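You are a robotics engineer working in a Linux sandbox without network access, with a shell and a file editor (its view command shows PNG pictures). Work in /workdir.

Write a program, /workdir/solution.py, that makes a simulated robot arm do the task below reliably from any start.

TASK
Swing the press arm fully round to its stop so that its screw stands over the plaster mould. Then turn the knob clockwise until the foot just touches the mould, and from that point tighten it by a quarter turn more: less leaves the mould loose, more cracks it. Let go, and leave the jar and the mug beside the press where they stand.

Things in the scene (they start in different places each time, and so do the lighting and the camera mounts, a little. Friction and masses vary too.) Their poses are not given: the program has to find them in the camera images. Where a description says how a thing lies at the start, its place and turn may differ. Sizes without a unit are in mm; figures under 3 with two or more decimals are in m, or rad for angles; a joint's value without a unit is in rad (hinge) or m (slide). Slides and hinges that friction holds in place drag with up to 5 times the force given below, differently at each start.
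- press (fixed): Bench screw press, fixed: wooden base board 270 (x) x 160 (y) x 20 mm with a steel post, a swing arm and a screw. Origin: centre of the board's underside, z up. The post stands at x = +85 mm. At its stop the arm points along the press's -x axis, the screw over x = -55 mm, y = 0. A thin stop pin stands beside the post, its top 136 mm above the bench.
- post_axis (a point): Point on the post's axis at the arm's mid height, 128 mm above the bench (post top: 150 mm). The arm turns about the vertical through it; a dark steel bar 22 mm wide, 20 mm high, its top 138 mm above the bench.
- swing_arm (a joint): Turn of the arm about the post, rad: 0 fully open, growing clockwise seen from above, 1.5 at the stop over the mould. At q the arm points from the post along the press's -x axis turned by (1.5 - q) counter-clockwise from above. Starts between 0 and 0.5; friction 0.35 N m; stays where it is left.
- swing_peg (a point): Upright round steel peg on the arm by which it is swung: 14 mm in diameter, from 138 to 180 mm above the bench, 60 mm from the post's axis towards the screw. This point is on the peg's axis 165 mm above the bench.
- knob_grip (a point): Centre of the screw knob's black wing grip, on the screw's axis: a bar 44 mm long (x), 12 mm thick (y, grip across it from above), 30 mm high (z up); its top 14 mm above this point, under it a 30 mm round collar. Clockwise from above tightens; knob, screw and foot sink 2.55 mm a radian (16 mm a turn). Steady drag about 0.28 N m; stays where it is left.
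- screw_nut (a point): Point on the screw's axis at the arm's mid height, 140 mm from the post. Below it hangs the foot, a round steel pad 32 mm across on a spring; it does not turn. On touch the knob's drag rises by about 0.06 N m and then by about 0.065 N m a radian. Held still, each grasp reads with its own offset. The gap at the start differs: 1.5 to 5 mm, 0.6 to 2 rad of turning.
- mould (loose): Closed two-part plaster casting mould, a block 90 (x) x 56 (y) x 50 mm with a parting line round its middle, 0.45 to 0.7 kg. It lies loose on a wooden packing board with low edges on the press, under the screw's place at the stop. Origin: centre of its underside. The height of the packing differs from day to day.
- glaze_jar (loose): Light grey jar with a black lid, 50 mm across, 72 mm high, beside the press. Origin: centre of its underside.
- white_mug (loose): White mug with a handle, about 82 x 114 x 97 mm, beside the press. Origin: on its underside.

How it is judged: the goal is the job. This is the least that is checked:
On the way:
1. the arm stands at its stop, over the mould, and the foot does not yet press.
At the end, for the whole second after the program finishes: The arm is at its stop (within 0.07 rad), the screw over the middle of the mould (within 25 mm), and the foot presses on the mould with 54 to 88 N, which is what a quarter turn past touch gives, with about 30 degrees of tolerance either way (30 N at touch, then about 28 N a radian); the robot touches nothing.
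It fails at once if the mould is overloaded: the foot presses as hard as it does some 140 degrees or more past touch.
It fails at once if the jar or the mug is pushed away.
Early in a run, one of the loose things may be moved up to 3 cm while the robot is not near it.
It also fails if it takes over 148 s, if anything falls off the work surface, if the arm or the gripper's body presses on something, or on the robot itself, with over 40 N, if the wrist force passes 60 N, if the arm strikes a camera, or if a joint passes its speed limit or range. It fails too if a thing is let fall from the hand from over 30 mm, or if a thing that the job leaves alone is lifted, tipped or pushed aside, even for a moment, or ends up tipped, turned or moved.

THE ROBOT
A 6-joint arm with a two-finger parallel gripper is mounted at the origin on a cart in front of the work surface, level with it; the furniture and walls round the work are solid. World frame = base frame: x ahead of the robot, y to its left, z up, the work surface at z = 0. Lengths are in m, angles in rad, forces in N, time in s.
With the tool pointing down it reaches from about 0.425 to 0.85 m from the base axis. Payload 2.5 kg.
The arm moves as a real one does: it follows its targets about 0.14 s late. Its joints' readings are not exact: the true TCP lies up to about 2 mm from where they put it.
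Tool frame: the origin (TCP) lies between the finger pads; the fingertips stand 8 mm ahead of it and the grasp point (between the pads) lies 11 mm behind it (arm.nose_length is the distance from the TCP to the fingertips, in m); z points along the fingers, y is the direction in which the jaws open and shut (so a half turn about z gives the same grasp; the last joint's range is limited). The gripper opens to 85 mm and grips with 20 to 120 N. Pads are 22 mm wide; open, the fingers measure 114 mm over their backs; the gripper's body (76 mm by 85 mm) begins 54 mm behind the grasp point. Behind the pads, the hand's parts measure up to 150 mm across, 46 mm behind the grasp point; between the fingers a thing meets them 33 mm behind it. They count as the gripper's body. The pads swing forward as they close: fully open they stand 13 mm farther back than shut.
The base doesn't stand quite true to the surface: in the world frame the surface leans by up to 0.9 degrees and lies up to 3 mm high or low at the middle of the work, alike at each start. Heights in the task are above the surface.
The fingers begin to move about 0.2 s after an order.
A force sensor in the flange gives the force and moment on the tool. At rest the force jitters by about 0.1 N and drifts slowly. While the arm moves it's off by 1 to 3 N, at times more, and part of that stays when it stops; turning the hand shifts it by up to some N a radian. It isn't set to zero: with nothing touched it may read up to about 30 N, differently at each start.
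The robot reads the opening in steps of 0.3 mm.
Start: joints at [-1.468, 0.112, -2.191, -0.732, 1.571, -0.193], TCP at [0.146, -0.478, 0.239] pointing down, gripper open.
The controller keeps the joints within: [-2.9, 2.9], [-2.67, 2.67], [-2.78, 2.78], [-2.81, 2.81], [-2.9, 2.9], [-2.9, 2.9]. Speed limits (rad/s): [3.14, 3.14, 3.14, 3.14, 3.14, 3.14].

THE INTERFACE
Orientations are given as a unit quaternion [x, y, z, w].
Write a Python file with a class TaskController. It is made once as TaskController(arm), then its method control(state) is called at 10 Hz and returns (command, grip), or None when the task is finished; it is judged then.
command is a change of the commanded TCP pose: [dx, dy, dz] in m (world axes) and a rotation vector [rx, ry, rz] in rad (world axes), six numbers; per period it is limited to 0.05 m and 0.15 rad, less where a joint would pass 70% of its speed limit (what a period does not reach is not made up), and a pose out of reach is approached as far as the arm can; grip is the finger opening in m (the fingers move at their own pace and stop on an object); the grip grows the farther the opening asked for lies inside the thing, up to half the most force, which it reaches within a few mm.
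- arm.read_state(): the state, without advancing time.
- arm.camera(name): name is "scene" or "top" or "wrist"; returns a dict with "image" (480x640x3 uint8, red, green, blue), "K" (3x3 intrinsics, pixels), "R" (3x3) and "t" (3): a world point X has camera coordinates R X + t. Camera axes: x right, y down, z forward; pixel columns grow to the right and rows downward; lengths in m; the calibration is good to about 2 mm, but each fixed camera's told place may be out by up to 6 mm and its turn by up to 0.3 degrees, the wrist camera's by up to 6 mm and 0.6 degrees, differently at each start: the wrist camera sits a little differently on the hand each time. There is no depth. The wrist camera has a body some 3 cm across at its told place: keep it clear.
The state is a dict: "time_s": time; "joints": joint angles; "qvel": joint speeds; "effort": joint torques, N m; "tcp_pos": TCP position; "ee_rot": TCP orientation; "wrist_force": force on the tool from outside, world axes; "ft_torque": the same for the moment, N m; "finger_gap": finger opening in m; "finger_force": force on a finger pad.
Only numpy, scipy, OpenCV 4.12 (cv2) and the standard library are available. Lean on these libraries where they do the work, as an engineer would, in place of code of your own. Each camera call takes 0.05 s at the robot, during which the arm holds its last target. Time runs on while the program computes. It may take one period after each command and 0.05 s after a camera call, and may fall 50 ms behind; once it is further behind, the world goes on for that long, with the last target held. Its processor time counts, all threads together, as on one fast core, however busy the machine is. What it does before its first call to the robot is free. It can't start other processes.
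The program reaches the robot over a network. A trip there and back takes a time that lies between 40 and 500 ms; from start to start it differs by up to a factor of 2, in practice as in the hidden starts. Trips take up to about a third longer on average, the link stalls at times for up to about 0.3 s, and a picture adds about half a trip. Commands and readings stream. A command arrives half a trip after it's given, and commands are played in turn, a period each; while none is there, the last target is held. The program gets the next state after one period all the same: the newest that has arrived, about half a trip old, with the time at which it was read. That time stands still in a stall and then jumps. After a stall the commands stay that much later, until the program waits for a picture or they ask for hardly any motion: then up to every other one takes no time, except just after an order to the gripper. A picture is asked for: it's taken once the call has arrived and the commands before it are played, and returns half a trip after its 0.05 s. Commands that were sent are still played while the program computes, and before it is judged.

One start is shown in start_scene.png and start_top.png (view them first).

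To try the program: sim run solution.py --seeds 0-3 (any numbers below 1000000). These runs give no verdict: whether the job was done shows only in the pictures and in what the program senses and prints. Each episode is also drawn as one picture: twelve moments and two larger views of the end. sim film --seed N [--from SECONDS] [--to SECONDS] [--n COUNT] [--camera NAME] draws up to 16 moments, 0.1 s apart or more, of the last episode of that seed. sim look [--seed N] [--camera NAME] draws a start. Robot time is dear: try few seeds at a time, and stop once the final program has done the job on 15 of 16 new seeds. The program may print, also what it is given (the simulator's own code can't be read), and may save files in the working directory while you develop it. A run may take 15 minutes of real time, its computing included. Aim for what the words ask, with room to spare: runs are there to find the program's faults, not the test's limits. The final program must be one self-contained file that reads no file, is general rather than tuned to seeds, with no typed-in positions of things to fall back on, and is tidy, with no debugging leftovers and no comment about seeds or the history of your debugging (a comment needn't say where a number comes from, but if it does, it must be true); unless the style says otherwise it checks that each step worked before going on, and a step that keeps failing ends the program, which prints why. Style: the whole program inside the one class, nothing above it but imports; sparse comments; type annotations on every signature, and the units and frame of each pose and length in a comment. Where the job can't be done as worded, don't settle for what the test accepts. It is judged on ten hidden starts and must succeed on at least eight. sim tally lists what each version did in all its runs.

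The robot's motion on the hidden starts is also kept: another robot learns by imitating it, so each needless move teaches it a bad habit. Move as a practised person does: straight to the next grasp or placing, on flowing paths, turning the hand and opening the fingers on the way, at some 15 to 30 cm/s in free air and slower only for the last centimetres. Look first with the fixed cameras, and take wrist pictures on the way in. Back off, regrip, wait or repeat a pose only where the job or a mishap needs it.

View /workdir/start_scene.png

View /workdir/start_top.png

```bash
cd /workdir; ls -la; sim --help; sim run --help; sim look --help; sim film --help; nproc; python3 -V
```

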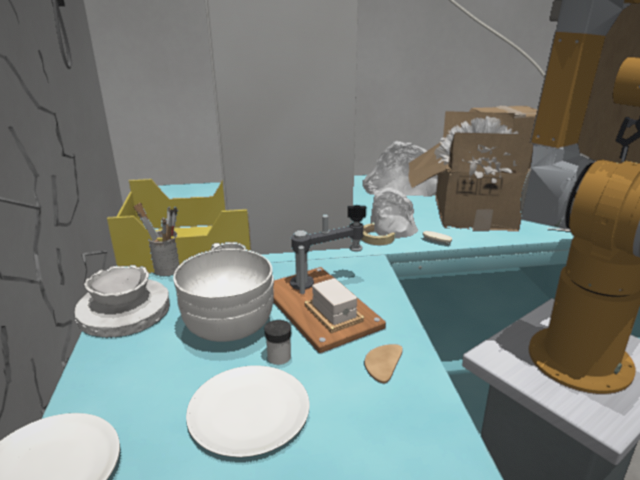

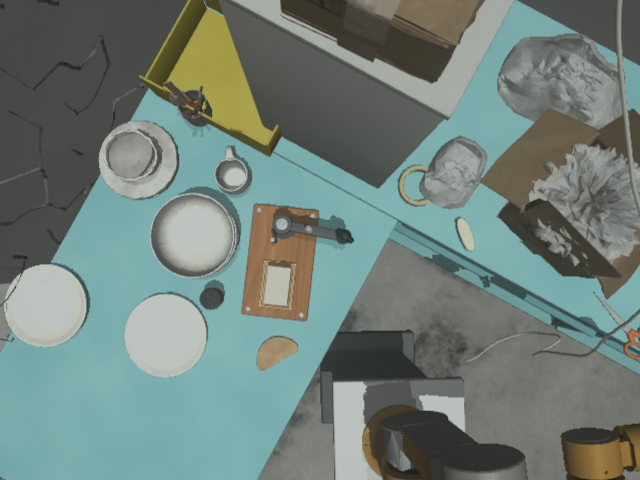

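```text
total 664
drwxr-xr-x  3 agent agent   4096 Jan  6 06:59 .
drwxr-xr-x 23 root  root    4096 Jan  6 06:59 ..
drwxr-xr-x  2 agent agent   4096 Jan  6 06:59 pics
-rw-r--r--  1 agent agent 326424 Jan  1  1970 start_scene.png
-rw-r--r--  1 agent agent 338565 Jan  1  1970 start_top.png
usage: sim [-h] {run,look,film,tally} ...

positional arguments:
  {run,look,film,tally}

options:
  -h, --help            show this help message and exit
usage: sim run [-h] [--seeds SEEDS] [--film] program

positional arguments:
  program

options:
  -h, --help     show this help message and exit
  --seeds SEEDS
  --film
usage: sim look [-h] [--seed SEED] [--camera CAMERA]

options:
  -h, --help       show this help message and exit
  --seed SEED
  --camera CAMERA
usage: sim film [-h] [--seed SEED] [--from START] [--to STOP] [--n N]
                [--camera CAMERA]

options:
  -h, --help       show this help message and exit
  --seed SEED
  --from START
  --to STOP
  --n N
  --camera CAMERA
4
Python 3.13.15
```

```bash
cd /workdir; for s in 0 1 2 3; do sim look --seed $s; done; sim look --seed 0 --camera wrist; ls pics; python3 -c "import matplotlib" ; pip list 2>/dev/null
```

```text
picture: /workdir/pics/look_1.png
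picture: /workdir/pics/look_2.png
picture: /workdir/pics/look_3.png
picture: /workdir/pics/look_4.png
picture: /workdir/pics/look_5.png
look_1.png
look_2.png
look_3.png
look_4.png
look_5.png
Traceback (most recent call last):
  File "<string>", line 1, in <module>
    import matplotlib
ModuleNotFoundError: No module named 'matplotlib'
```

```bash
cd /workdir; python3 -c "
import cv2
for i in range(1,6): print(cv2.imread(f'pics/look_{i}.png').shape)"
```

View /workdir/pics/look_1.png

View /workdir/pics/look_5.png

```text
(480, 640, 3)
(480, 640, 3)
(480, 640, 3)
(480, 640, 3)
(480, 640, 3)
```

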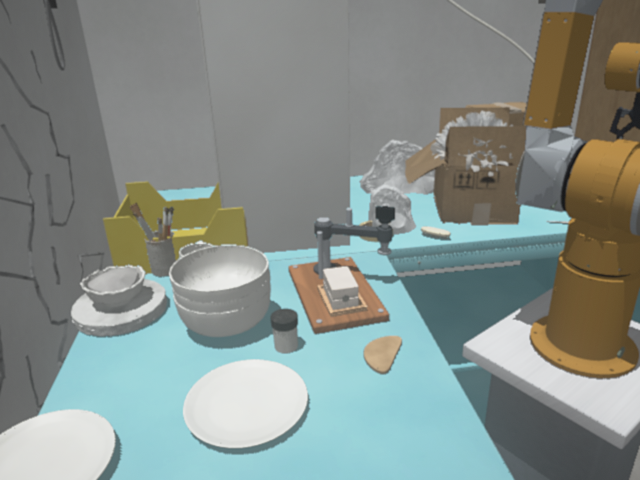

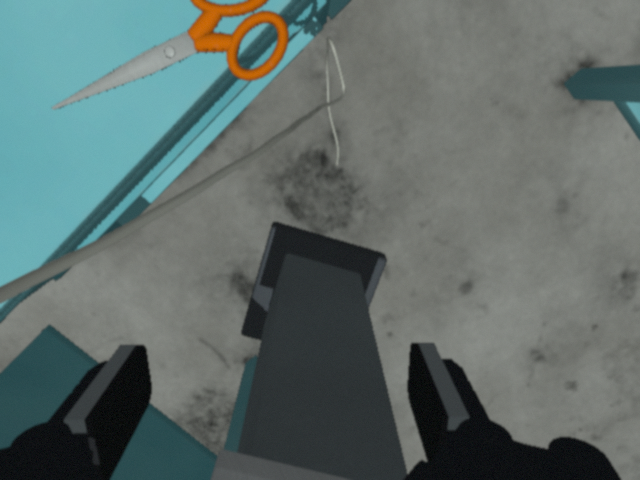

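```bash
cd /workdir; mkdir -p d; cat > probe.py <<'E'
import numpy as np, pickle, time, glob
class TaskController:
    def __init__(s, arm):
        s.arm=arm
    def control(s, st):
        d={'st':st}
        for n in ('top','scene','wrist'):
            d[n]=s.arm.camera(n); print(n, s.arm.read_state()['time_s'])
        k=len(glob.glob('/workdir/d/p*.pkl'))
        pickle.dump(d,open(f'/workdir/d/p{k}.pkl','wb'))
        print(k, [a for a in dir(s.arm) if a[0]!='_'], s.arm.nose_length)
        if k==0:
            print(st)
            for n in ('top','scene','wrist'): print(n,d[n]['K'],d[n]['R'],-d[n]['R'].T@d[n]['t'], d[n].keys())
        return None
E
sim run probe.py --seeds 0-7; ls d
```

```text
seed 0: ran (3.18 s)
  peaks (forces smoothed over 0.04 s; joint_speed as a share of its limit): {'wrist_N': 0.3, 'joint_speed': 0.0}
  printed:
    top 0.4167
    scene 1.0083
    wrist 1.6917
    1 ['PlanningError', 'camera', 'nose_length', 'read_state'] 0.008
seed 1: ran (3.28 s)
  peaks (forces smoothed over 0.04 s; joint_speed as a share of its limit): {'wrist_N': 0.3, 'joint_speed': 0.0}
  printed:
    top 0.45
    scene 0.9917
    wrist 1.775
    0 ['PlanningError', 'camera', 'nose_length', 'read_state'] 0.008
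    {'time_s': 0.0, 'joints': array([-1.46749295,  0.11642699, -2.19826926, -0.72718498,  1.57077912,
           -0.19249892]), 'qvel': array([-2.86999380e-05, -4.17762672e-03,  5.65870363e-03, -5.51214506e-03,
            7.09877868e-04,  4.97834996e-04]), 'effort': array([ -0.03601846, -25.36935567,  20.01360405,  -5.78912213,
             0.04731669,   0.03899654]), 'tcp_pos': array([ 0.14528606, -0.47377348,  0.23262204]), 'ee_rot': array([ 0.80355999, -0.5951651 , -0.00564656, -0.00616134]), 'wrist_force': array([ 1.04906222, -7.12015868, -3.17373074]), 'ft_torque': array([ 0.02099422, -0.00065474,  0.01868446]), 'finger_force': 0.0, 'finger_gap': 0.08524999999999999}
    top [[597.7434204    0.         307.75367745]
     [  0.         597.7434204  239.06866879]
     [  0.           0.           1.        ]] [[-0.01931109 -0.99980784 -0.00337129]
     [-0.99950114  0.01938923 -0.02493045]
     [ 0.02499102  0.00288817 -0.9996835 ]] [0.4432879  0.21703331 1.43054887] dict_keys(['image', 'K', 'R', 't'])
    scene [[514.20625847   0.         330.82657391]
     [  0.         514.20625847 238.17650906]
     [  0.           0.           1.        ]] [[-0.60487654 -0.79624061 -0.01119199]
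     [-0.34179584  0.27229338 -0.89946202]
     [ 0.71923569 -0.5402381  -0.43685561]] [-0.30731982  0.8582869   0.61420382] dict_keys(['image', 'K', 'R', 't'])
    wrist [[450.48737111   0.         316.58607858]
     [  0.         450.48737111 242.08450961]
     [  0.           0.           1.        ]] [[-0.95646755 -0.29182985 -0.00227337]
     [-0.2751158   0.89903373  0.34066061]
     [-0.0973711   0.32645626 -0.94018359]] [ 0.15580975 -0.56020797  0.36774754] dict_keys(['image', 'K', 'R', 't'])
seed 2: ran (3.55 s)
  peaks (forces smoothed over 0.04 s; joint_speed as a share of its limit): {'wrist_N': 0.3, 'joint_speed': 0.0}
  printed:
    top 0.5083
    scene 1.25
    wrist 2.0
    2 ['PlanningError', 'camera', 'nose_length', 'read_state'] 0.008
seed 3: ran (3.77 s)
  peaks (forces smoothed over 0.04 s; joint_speed as a share of its limit): {'wrist_N': 0.3, 'joint_speed': 0.0}
  printed:
    top 0.55
    scene 1.45
    wrist 2.2417
    3 ['PlanningError', 'camera', 'nose_length', 'read_state'] 0.008
seed 4: ran (3.62 s)
  peaks (forces smoothed over 0.04 s; joint_speed as a share of its limit): {'wrist_N': 0.3, 'joint_speed': 0.0}
  printed:
    top 0.5667
    scene 1.3667
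    wrist 2.0917
    6 ['PlanningError', 'camera', 'nose_length', 'read_state'] 0.008
seed 5: ran (3.18 s)
  peaks (forces smoothed over 0.04 s; joint_speed as a share of its limit): {'wrist_N': 0.3, 'joint_speed': 0.0}
  printed:
    top 0.5083
    scene 1.125
    wrist 1.7
    4 ['PlanningError', 'camera', 'nose_length', 'read_state'] 0.008
seed 6: ran (3.03 s)
  peaks (forces smoothed over 0.04 s; joint_speed as a share of its limit): {'wrist_N': 0.3, 'joint_speed': 0.0}
  printed:
    top 0.3833
    scene 0.95
    wrist 1.5417
    5 ['PlanningError', 'camera', 'nose_length', 'read_state'] 0.008
seed 7: ran (3.03 s)
  peaks (forces smoothed over 0.04 s; joint_speed as a share of its limit): {'wrist_N': 0.3, 'joint_speed': 0.0}
  printed:
    top 0.425
    scene 1.0333
    wrist 1.55
    7 ['PlanningError', 'camera', 'nose_length', 'read_state'] 0.008
8 run
p0.pkl
p1.pkl
p2.pkl
p3.pkl
p4.pkl
p5.pkl
p6.pkl
p7.pkl
```

```bash
cd /workdir; cat > v.py <<'E'
import pickle,cv2,numpy as np
T=[];S=[]
for k in range(8):
    d=pickle.load(open(f'd/p{k}.pkl','rb'))
    T.append(cv2.resize(d['top']['image'][160:360,190:390,::-1],None,fx=2.4,fy=2.4,interpolation=cv2.INTER_CUBIC))
    S.append(cv2.resize(d['scene']['image'][175:375,235:435,::-1],None,fx=2.4,fy=2.4,interpolation=cv2.INTER_CUBIC))
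    c=d['wrist'];st=d['st']
    from scipy.spatial.transform import Rotation as R
    Rt=R.from_quat(st['ee_rot']).as_matrix()
    print(Rt.T@(-c['R'].T@c['t']-st['tcp_pos']), (c['R']@Rt).round(3).tolist(), c['K'][0])
for n,L in(('t',T),('s',S)):
    cv2.imwrite(f'pics/{n}.png',np.vstack([np.hstack(L[:4]),np.hstack(L[4:])]))
E
python3 v.py
```

View /workdir/pics/t.png

View /workdir/pics/s.png

```text
[ 0.08351907  0.01469756 -0.13656176] [[0.0, 1.0, -0.001], [-0.946, 0.0, -0.325], [-0.325, 0.001, 0.946]] [450.48737111   0.         316.58607858]
[ 0.083523    0.01468592 -0.13657266] [[0.0, 1.0, -0.001], [-0.946, 0.0, -0.325], [-0.325, 0.001, 0.946]] [450.48737111   0.         316.58607858]
[ 0.08352683  0.01471608 -0.13656863] [[0.0, 1.0, -0.001], [-0.946, 0.0, -0.325], [-0.325, 0.001, 0.946]] [450.48737111   0.         316.58607858]
[ 0.08352094  0.01469564 -0.13656871] [[0.0, 1.0, -0.001], [-0.946, 0.0, -0.325], [-0.325, 0.001, 0.946]] [450.48737111   0.         316.58607858]
[ 0.0835255   0.01470853 -0.13656158] [[0.0, 1.0, -0.001], [-0.946, 0.0, -0.325], [-0.325, 0.001, 0.946]] [450.48737111   0.         316.58607858]
[ 0.08351883  0.01469465 -0.13656262] [[0.0, 1.0, -0.001], [-0.946, 0.0, -0.325], [-0.325, 0.001, 0.946]] [450.48737111   0.         316.58607858]
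[ 0.08352031  0.01469733 -0.13657058] [[0.0, 1.0, -0.001], [-0.946, 0.0, -0.325], [-0.325, 0.001, 0.946]] [450.48737111   0.         316.58607858]
[ 0.08351397  0.01470347 -0.13656696] [[0.0, 1.0, -0.001], [-0.946, 0.0, -0.325], [-0.325, 0.001, 0.946]] [450.48737111   0.         316.58607858]
```

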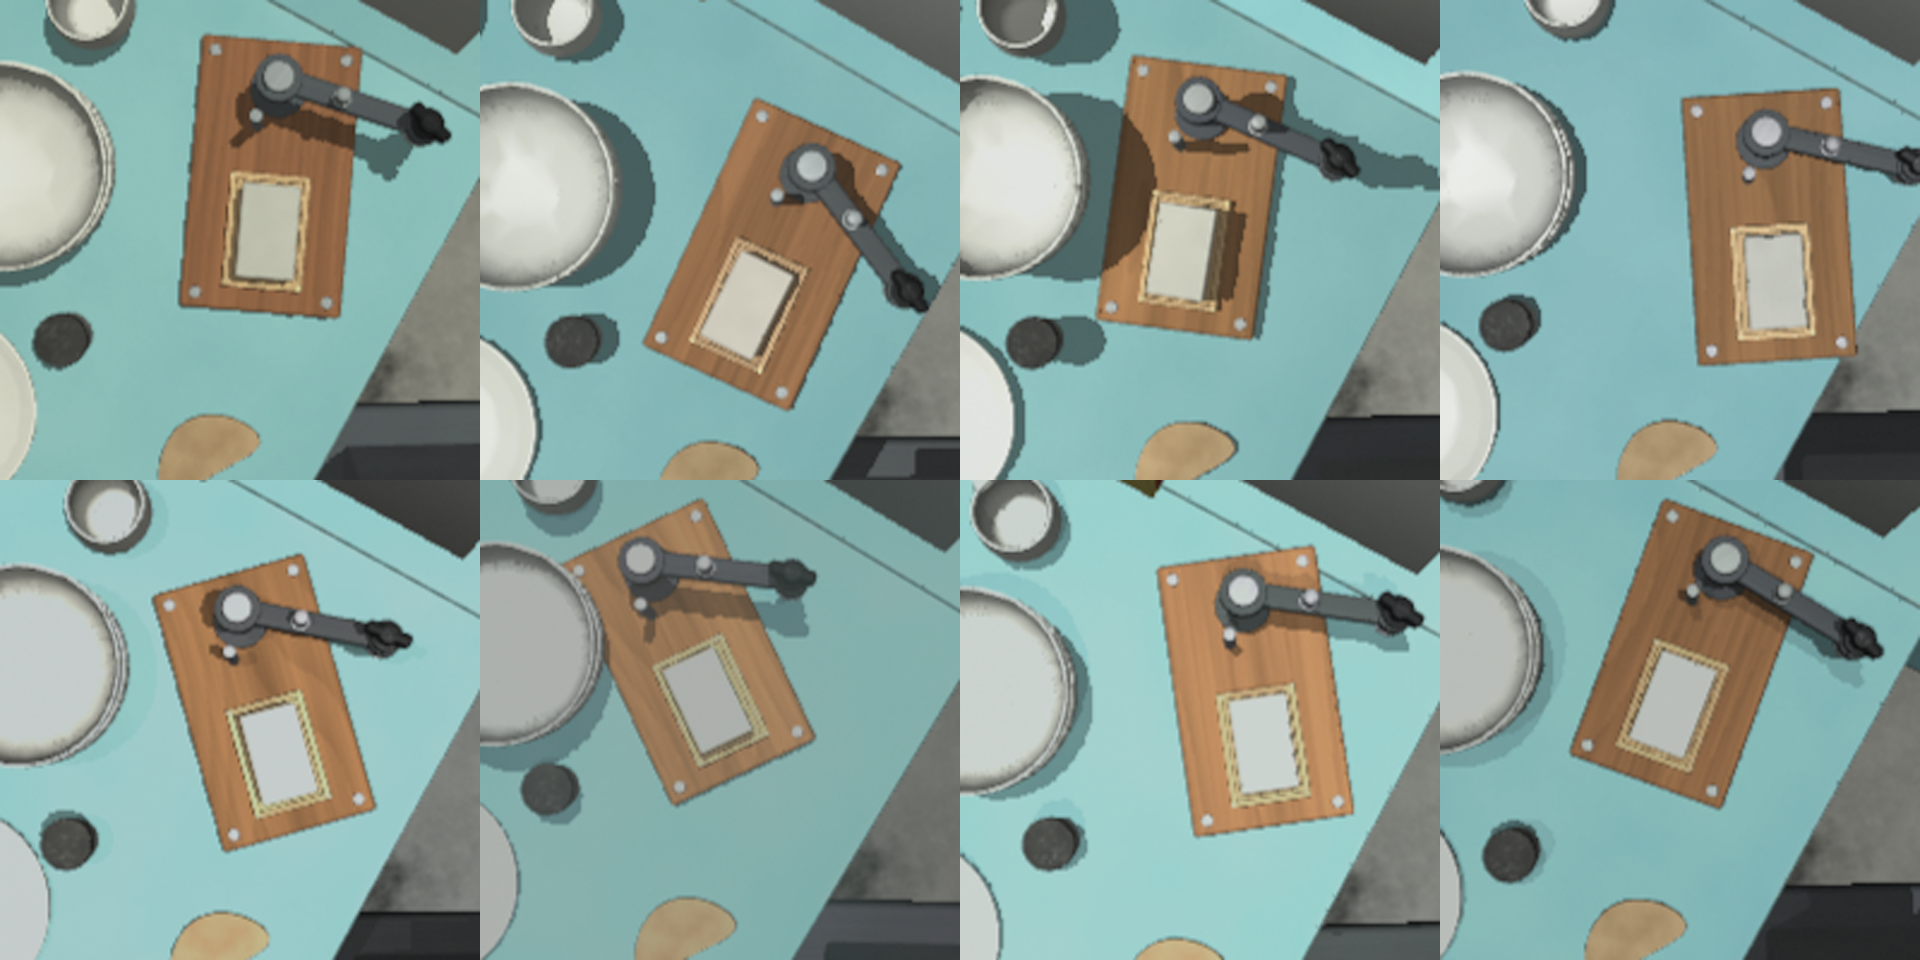

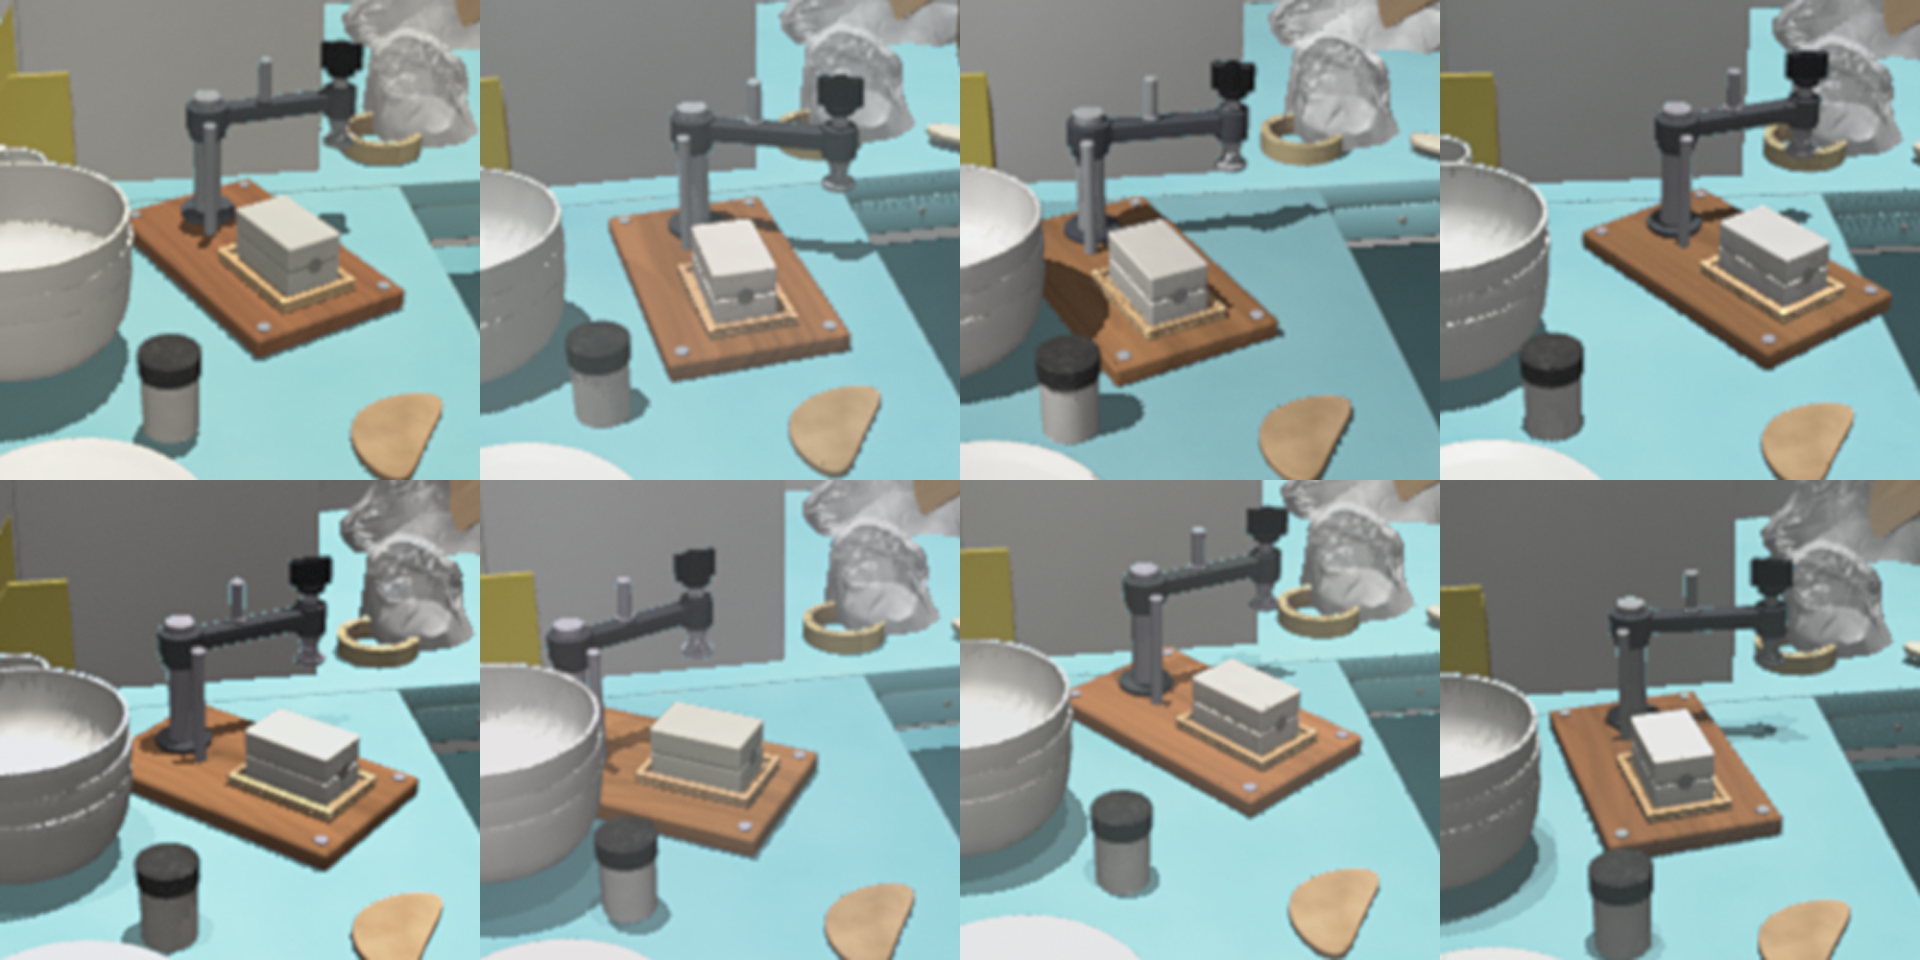

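```bash
cd /workdir; cat > top.py <<'E'
import pickle,cv2,numpy as np,time
def proj(c,X):
    p=(np.asarray(X)@c['R'].T+c['t'])@c['K'].T
    return p[...,:2]/p[...,2:]
def back(c,uv,z):
    C=-c['R'].T@c['t']; d=c['R'].T@np.linalg.inv(c['K'])@np.r_[uv,1.]
    return C+d*(z-C[2])/d[2]
def plan(c,img,z,x0,y0,res,nx,ny):
    # column = x, row = y
    H=c['K']@np.c_[c['R'][:,0]*res,c['R'][:,1]*res,c['R']@[x0,y0,z]+c['t']]
    return cv2.warpPerspective(img,H,(nx,ny),flags=cv2.INTER_LINEAR|cv2.WARP_INVERSE_MAP)
if __name__=='__main__':
    d=pickle.load(open('d/p0.pkl','rb'))
    o=[]
    for n in('top','scene'):
        im=plan(d[n],d[n]['image'][...,::-1].copy(),0,-0.1,-0.7,0.00125,900,1100)
        for g in np.arange(-0.1,1.05,0.1):
            u=int((g+0.1)/0.00125); cv2.line(im,(u,0),(u,1100),(0,0,255),1); cv2.putText(im,f'{g:.1f}',(u,12),0,0.4,(0,255,255))
        for g in np.arange(-0.7,0.7,0.1):
            u=int((g+0.7)/0.00125); cv2.line(im,(0,u),(900,u),(0,0,255),1); cv2.putText(im,f'{g:.1f}',(0,u),0,0.4,(0,255,255))
        o.append(im)
    cv2.imwrite('pics/plan.png',np.hstack(o))
    for k in range(8):
        d=pickle.load(open(f'd/p{k}.pkl','rb'))
        print([(-d[n]['R'].T@d[n]['t']).round(3) for n in('top','scene')])
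E
python3 top.py
```

View /workdir/pics/plan.png

```text
[array([0.443, 0.217, 1.431]), array([-0.307,  0.858,  0.614])]
[array([0.444, 0.228, 1.435]), array([-0.323,  0.84 ,  0.611])]
[array([0.43 , 0.209, 1.459]), array([-0.328,  0.84 ,  0.62 ])]
[array([0.445, 0.209, 1.454]), array([-0.319,  0.851,  0.624])]
[array([0.42 , 0.215, 1.457]), array([-0.317,  0.868,  0.613])]
[array([0.428, 0.196, 1.458]), array([-0.306,  0.868,  0.637])]
[array([0.445, 0.215, 1.427]), array([-0.312,  0.862,  0.636])]
[array([0.445, 0.226, 1.427]), array([-0.337,  0.847,  0.608])]
```

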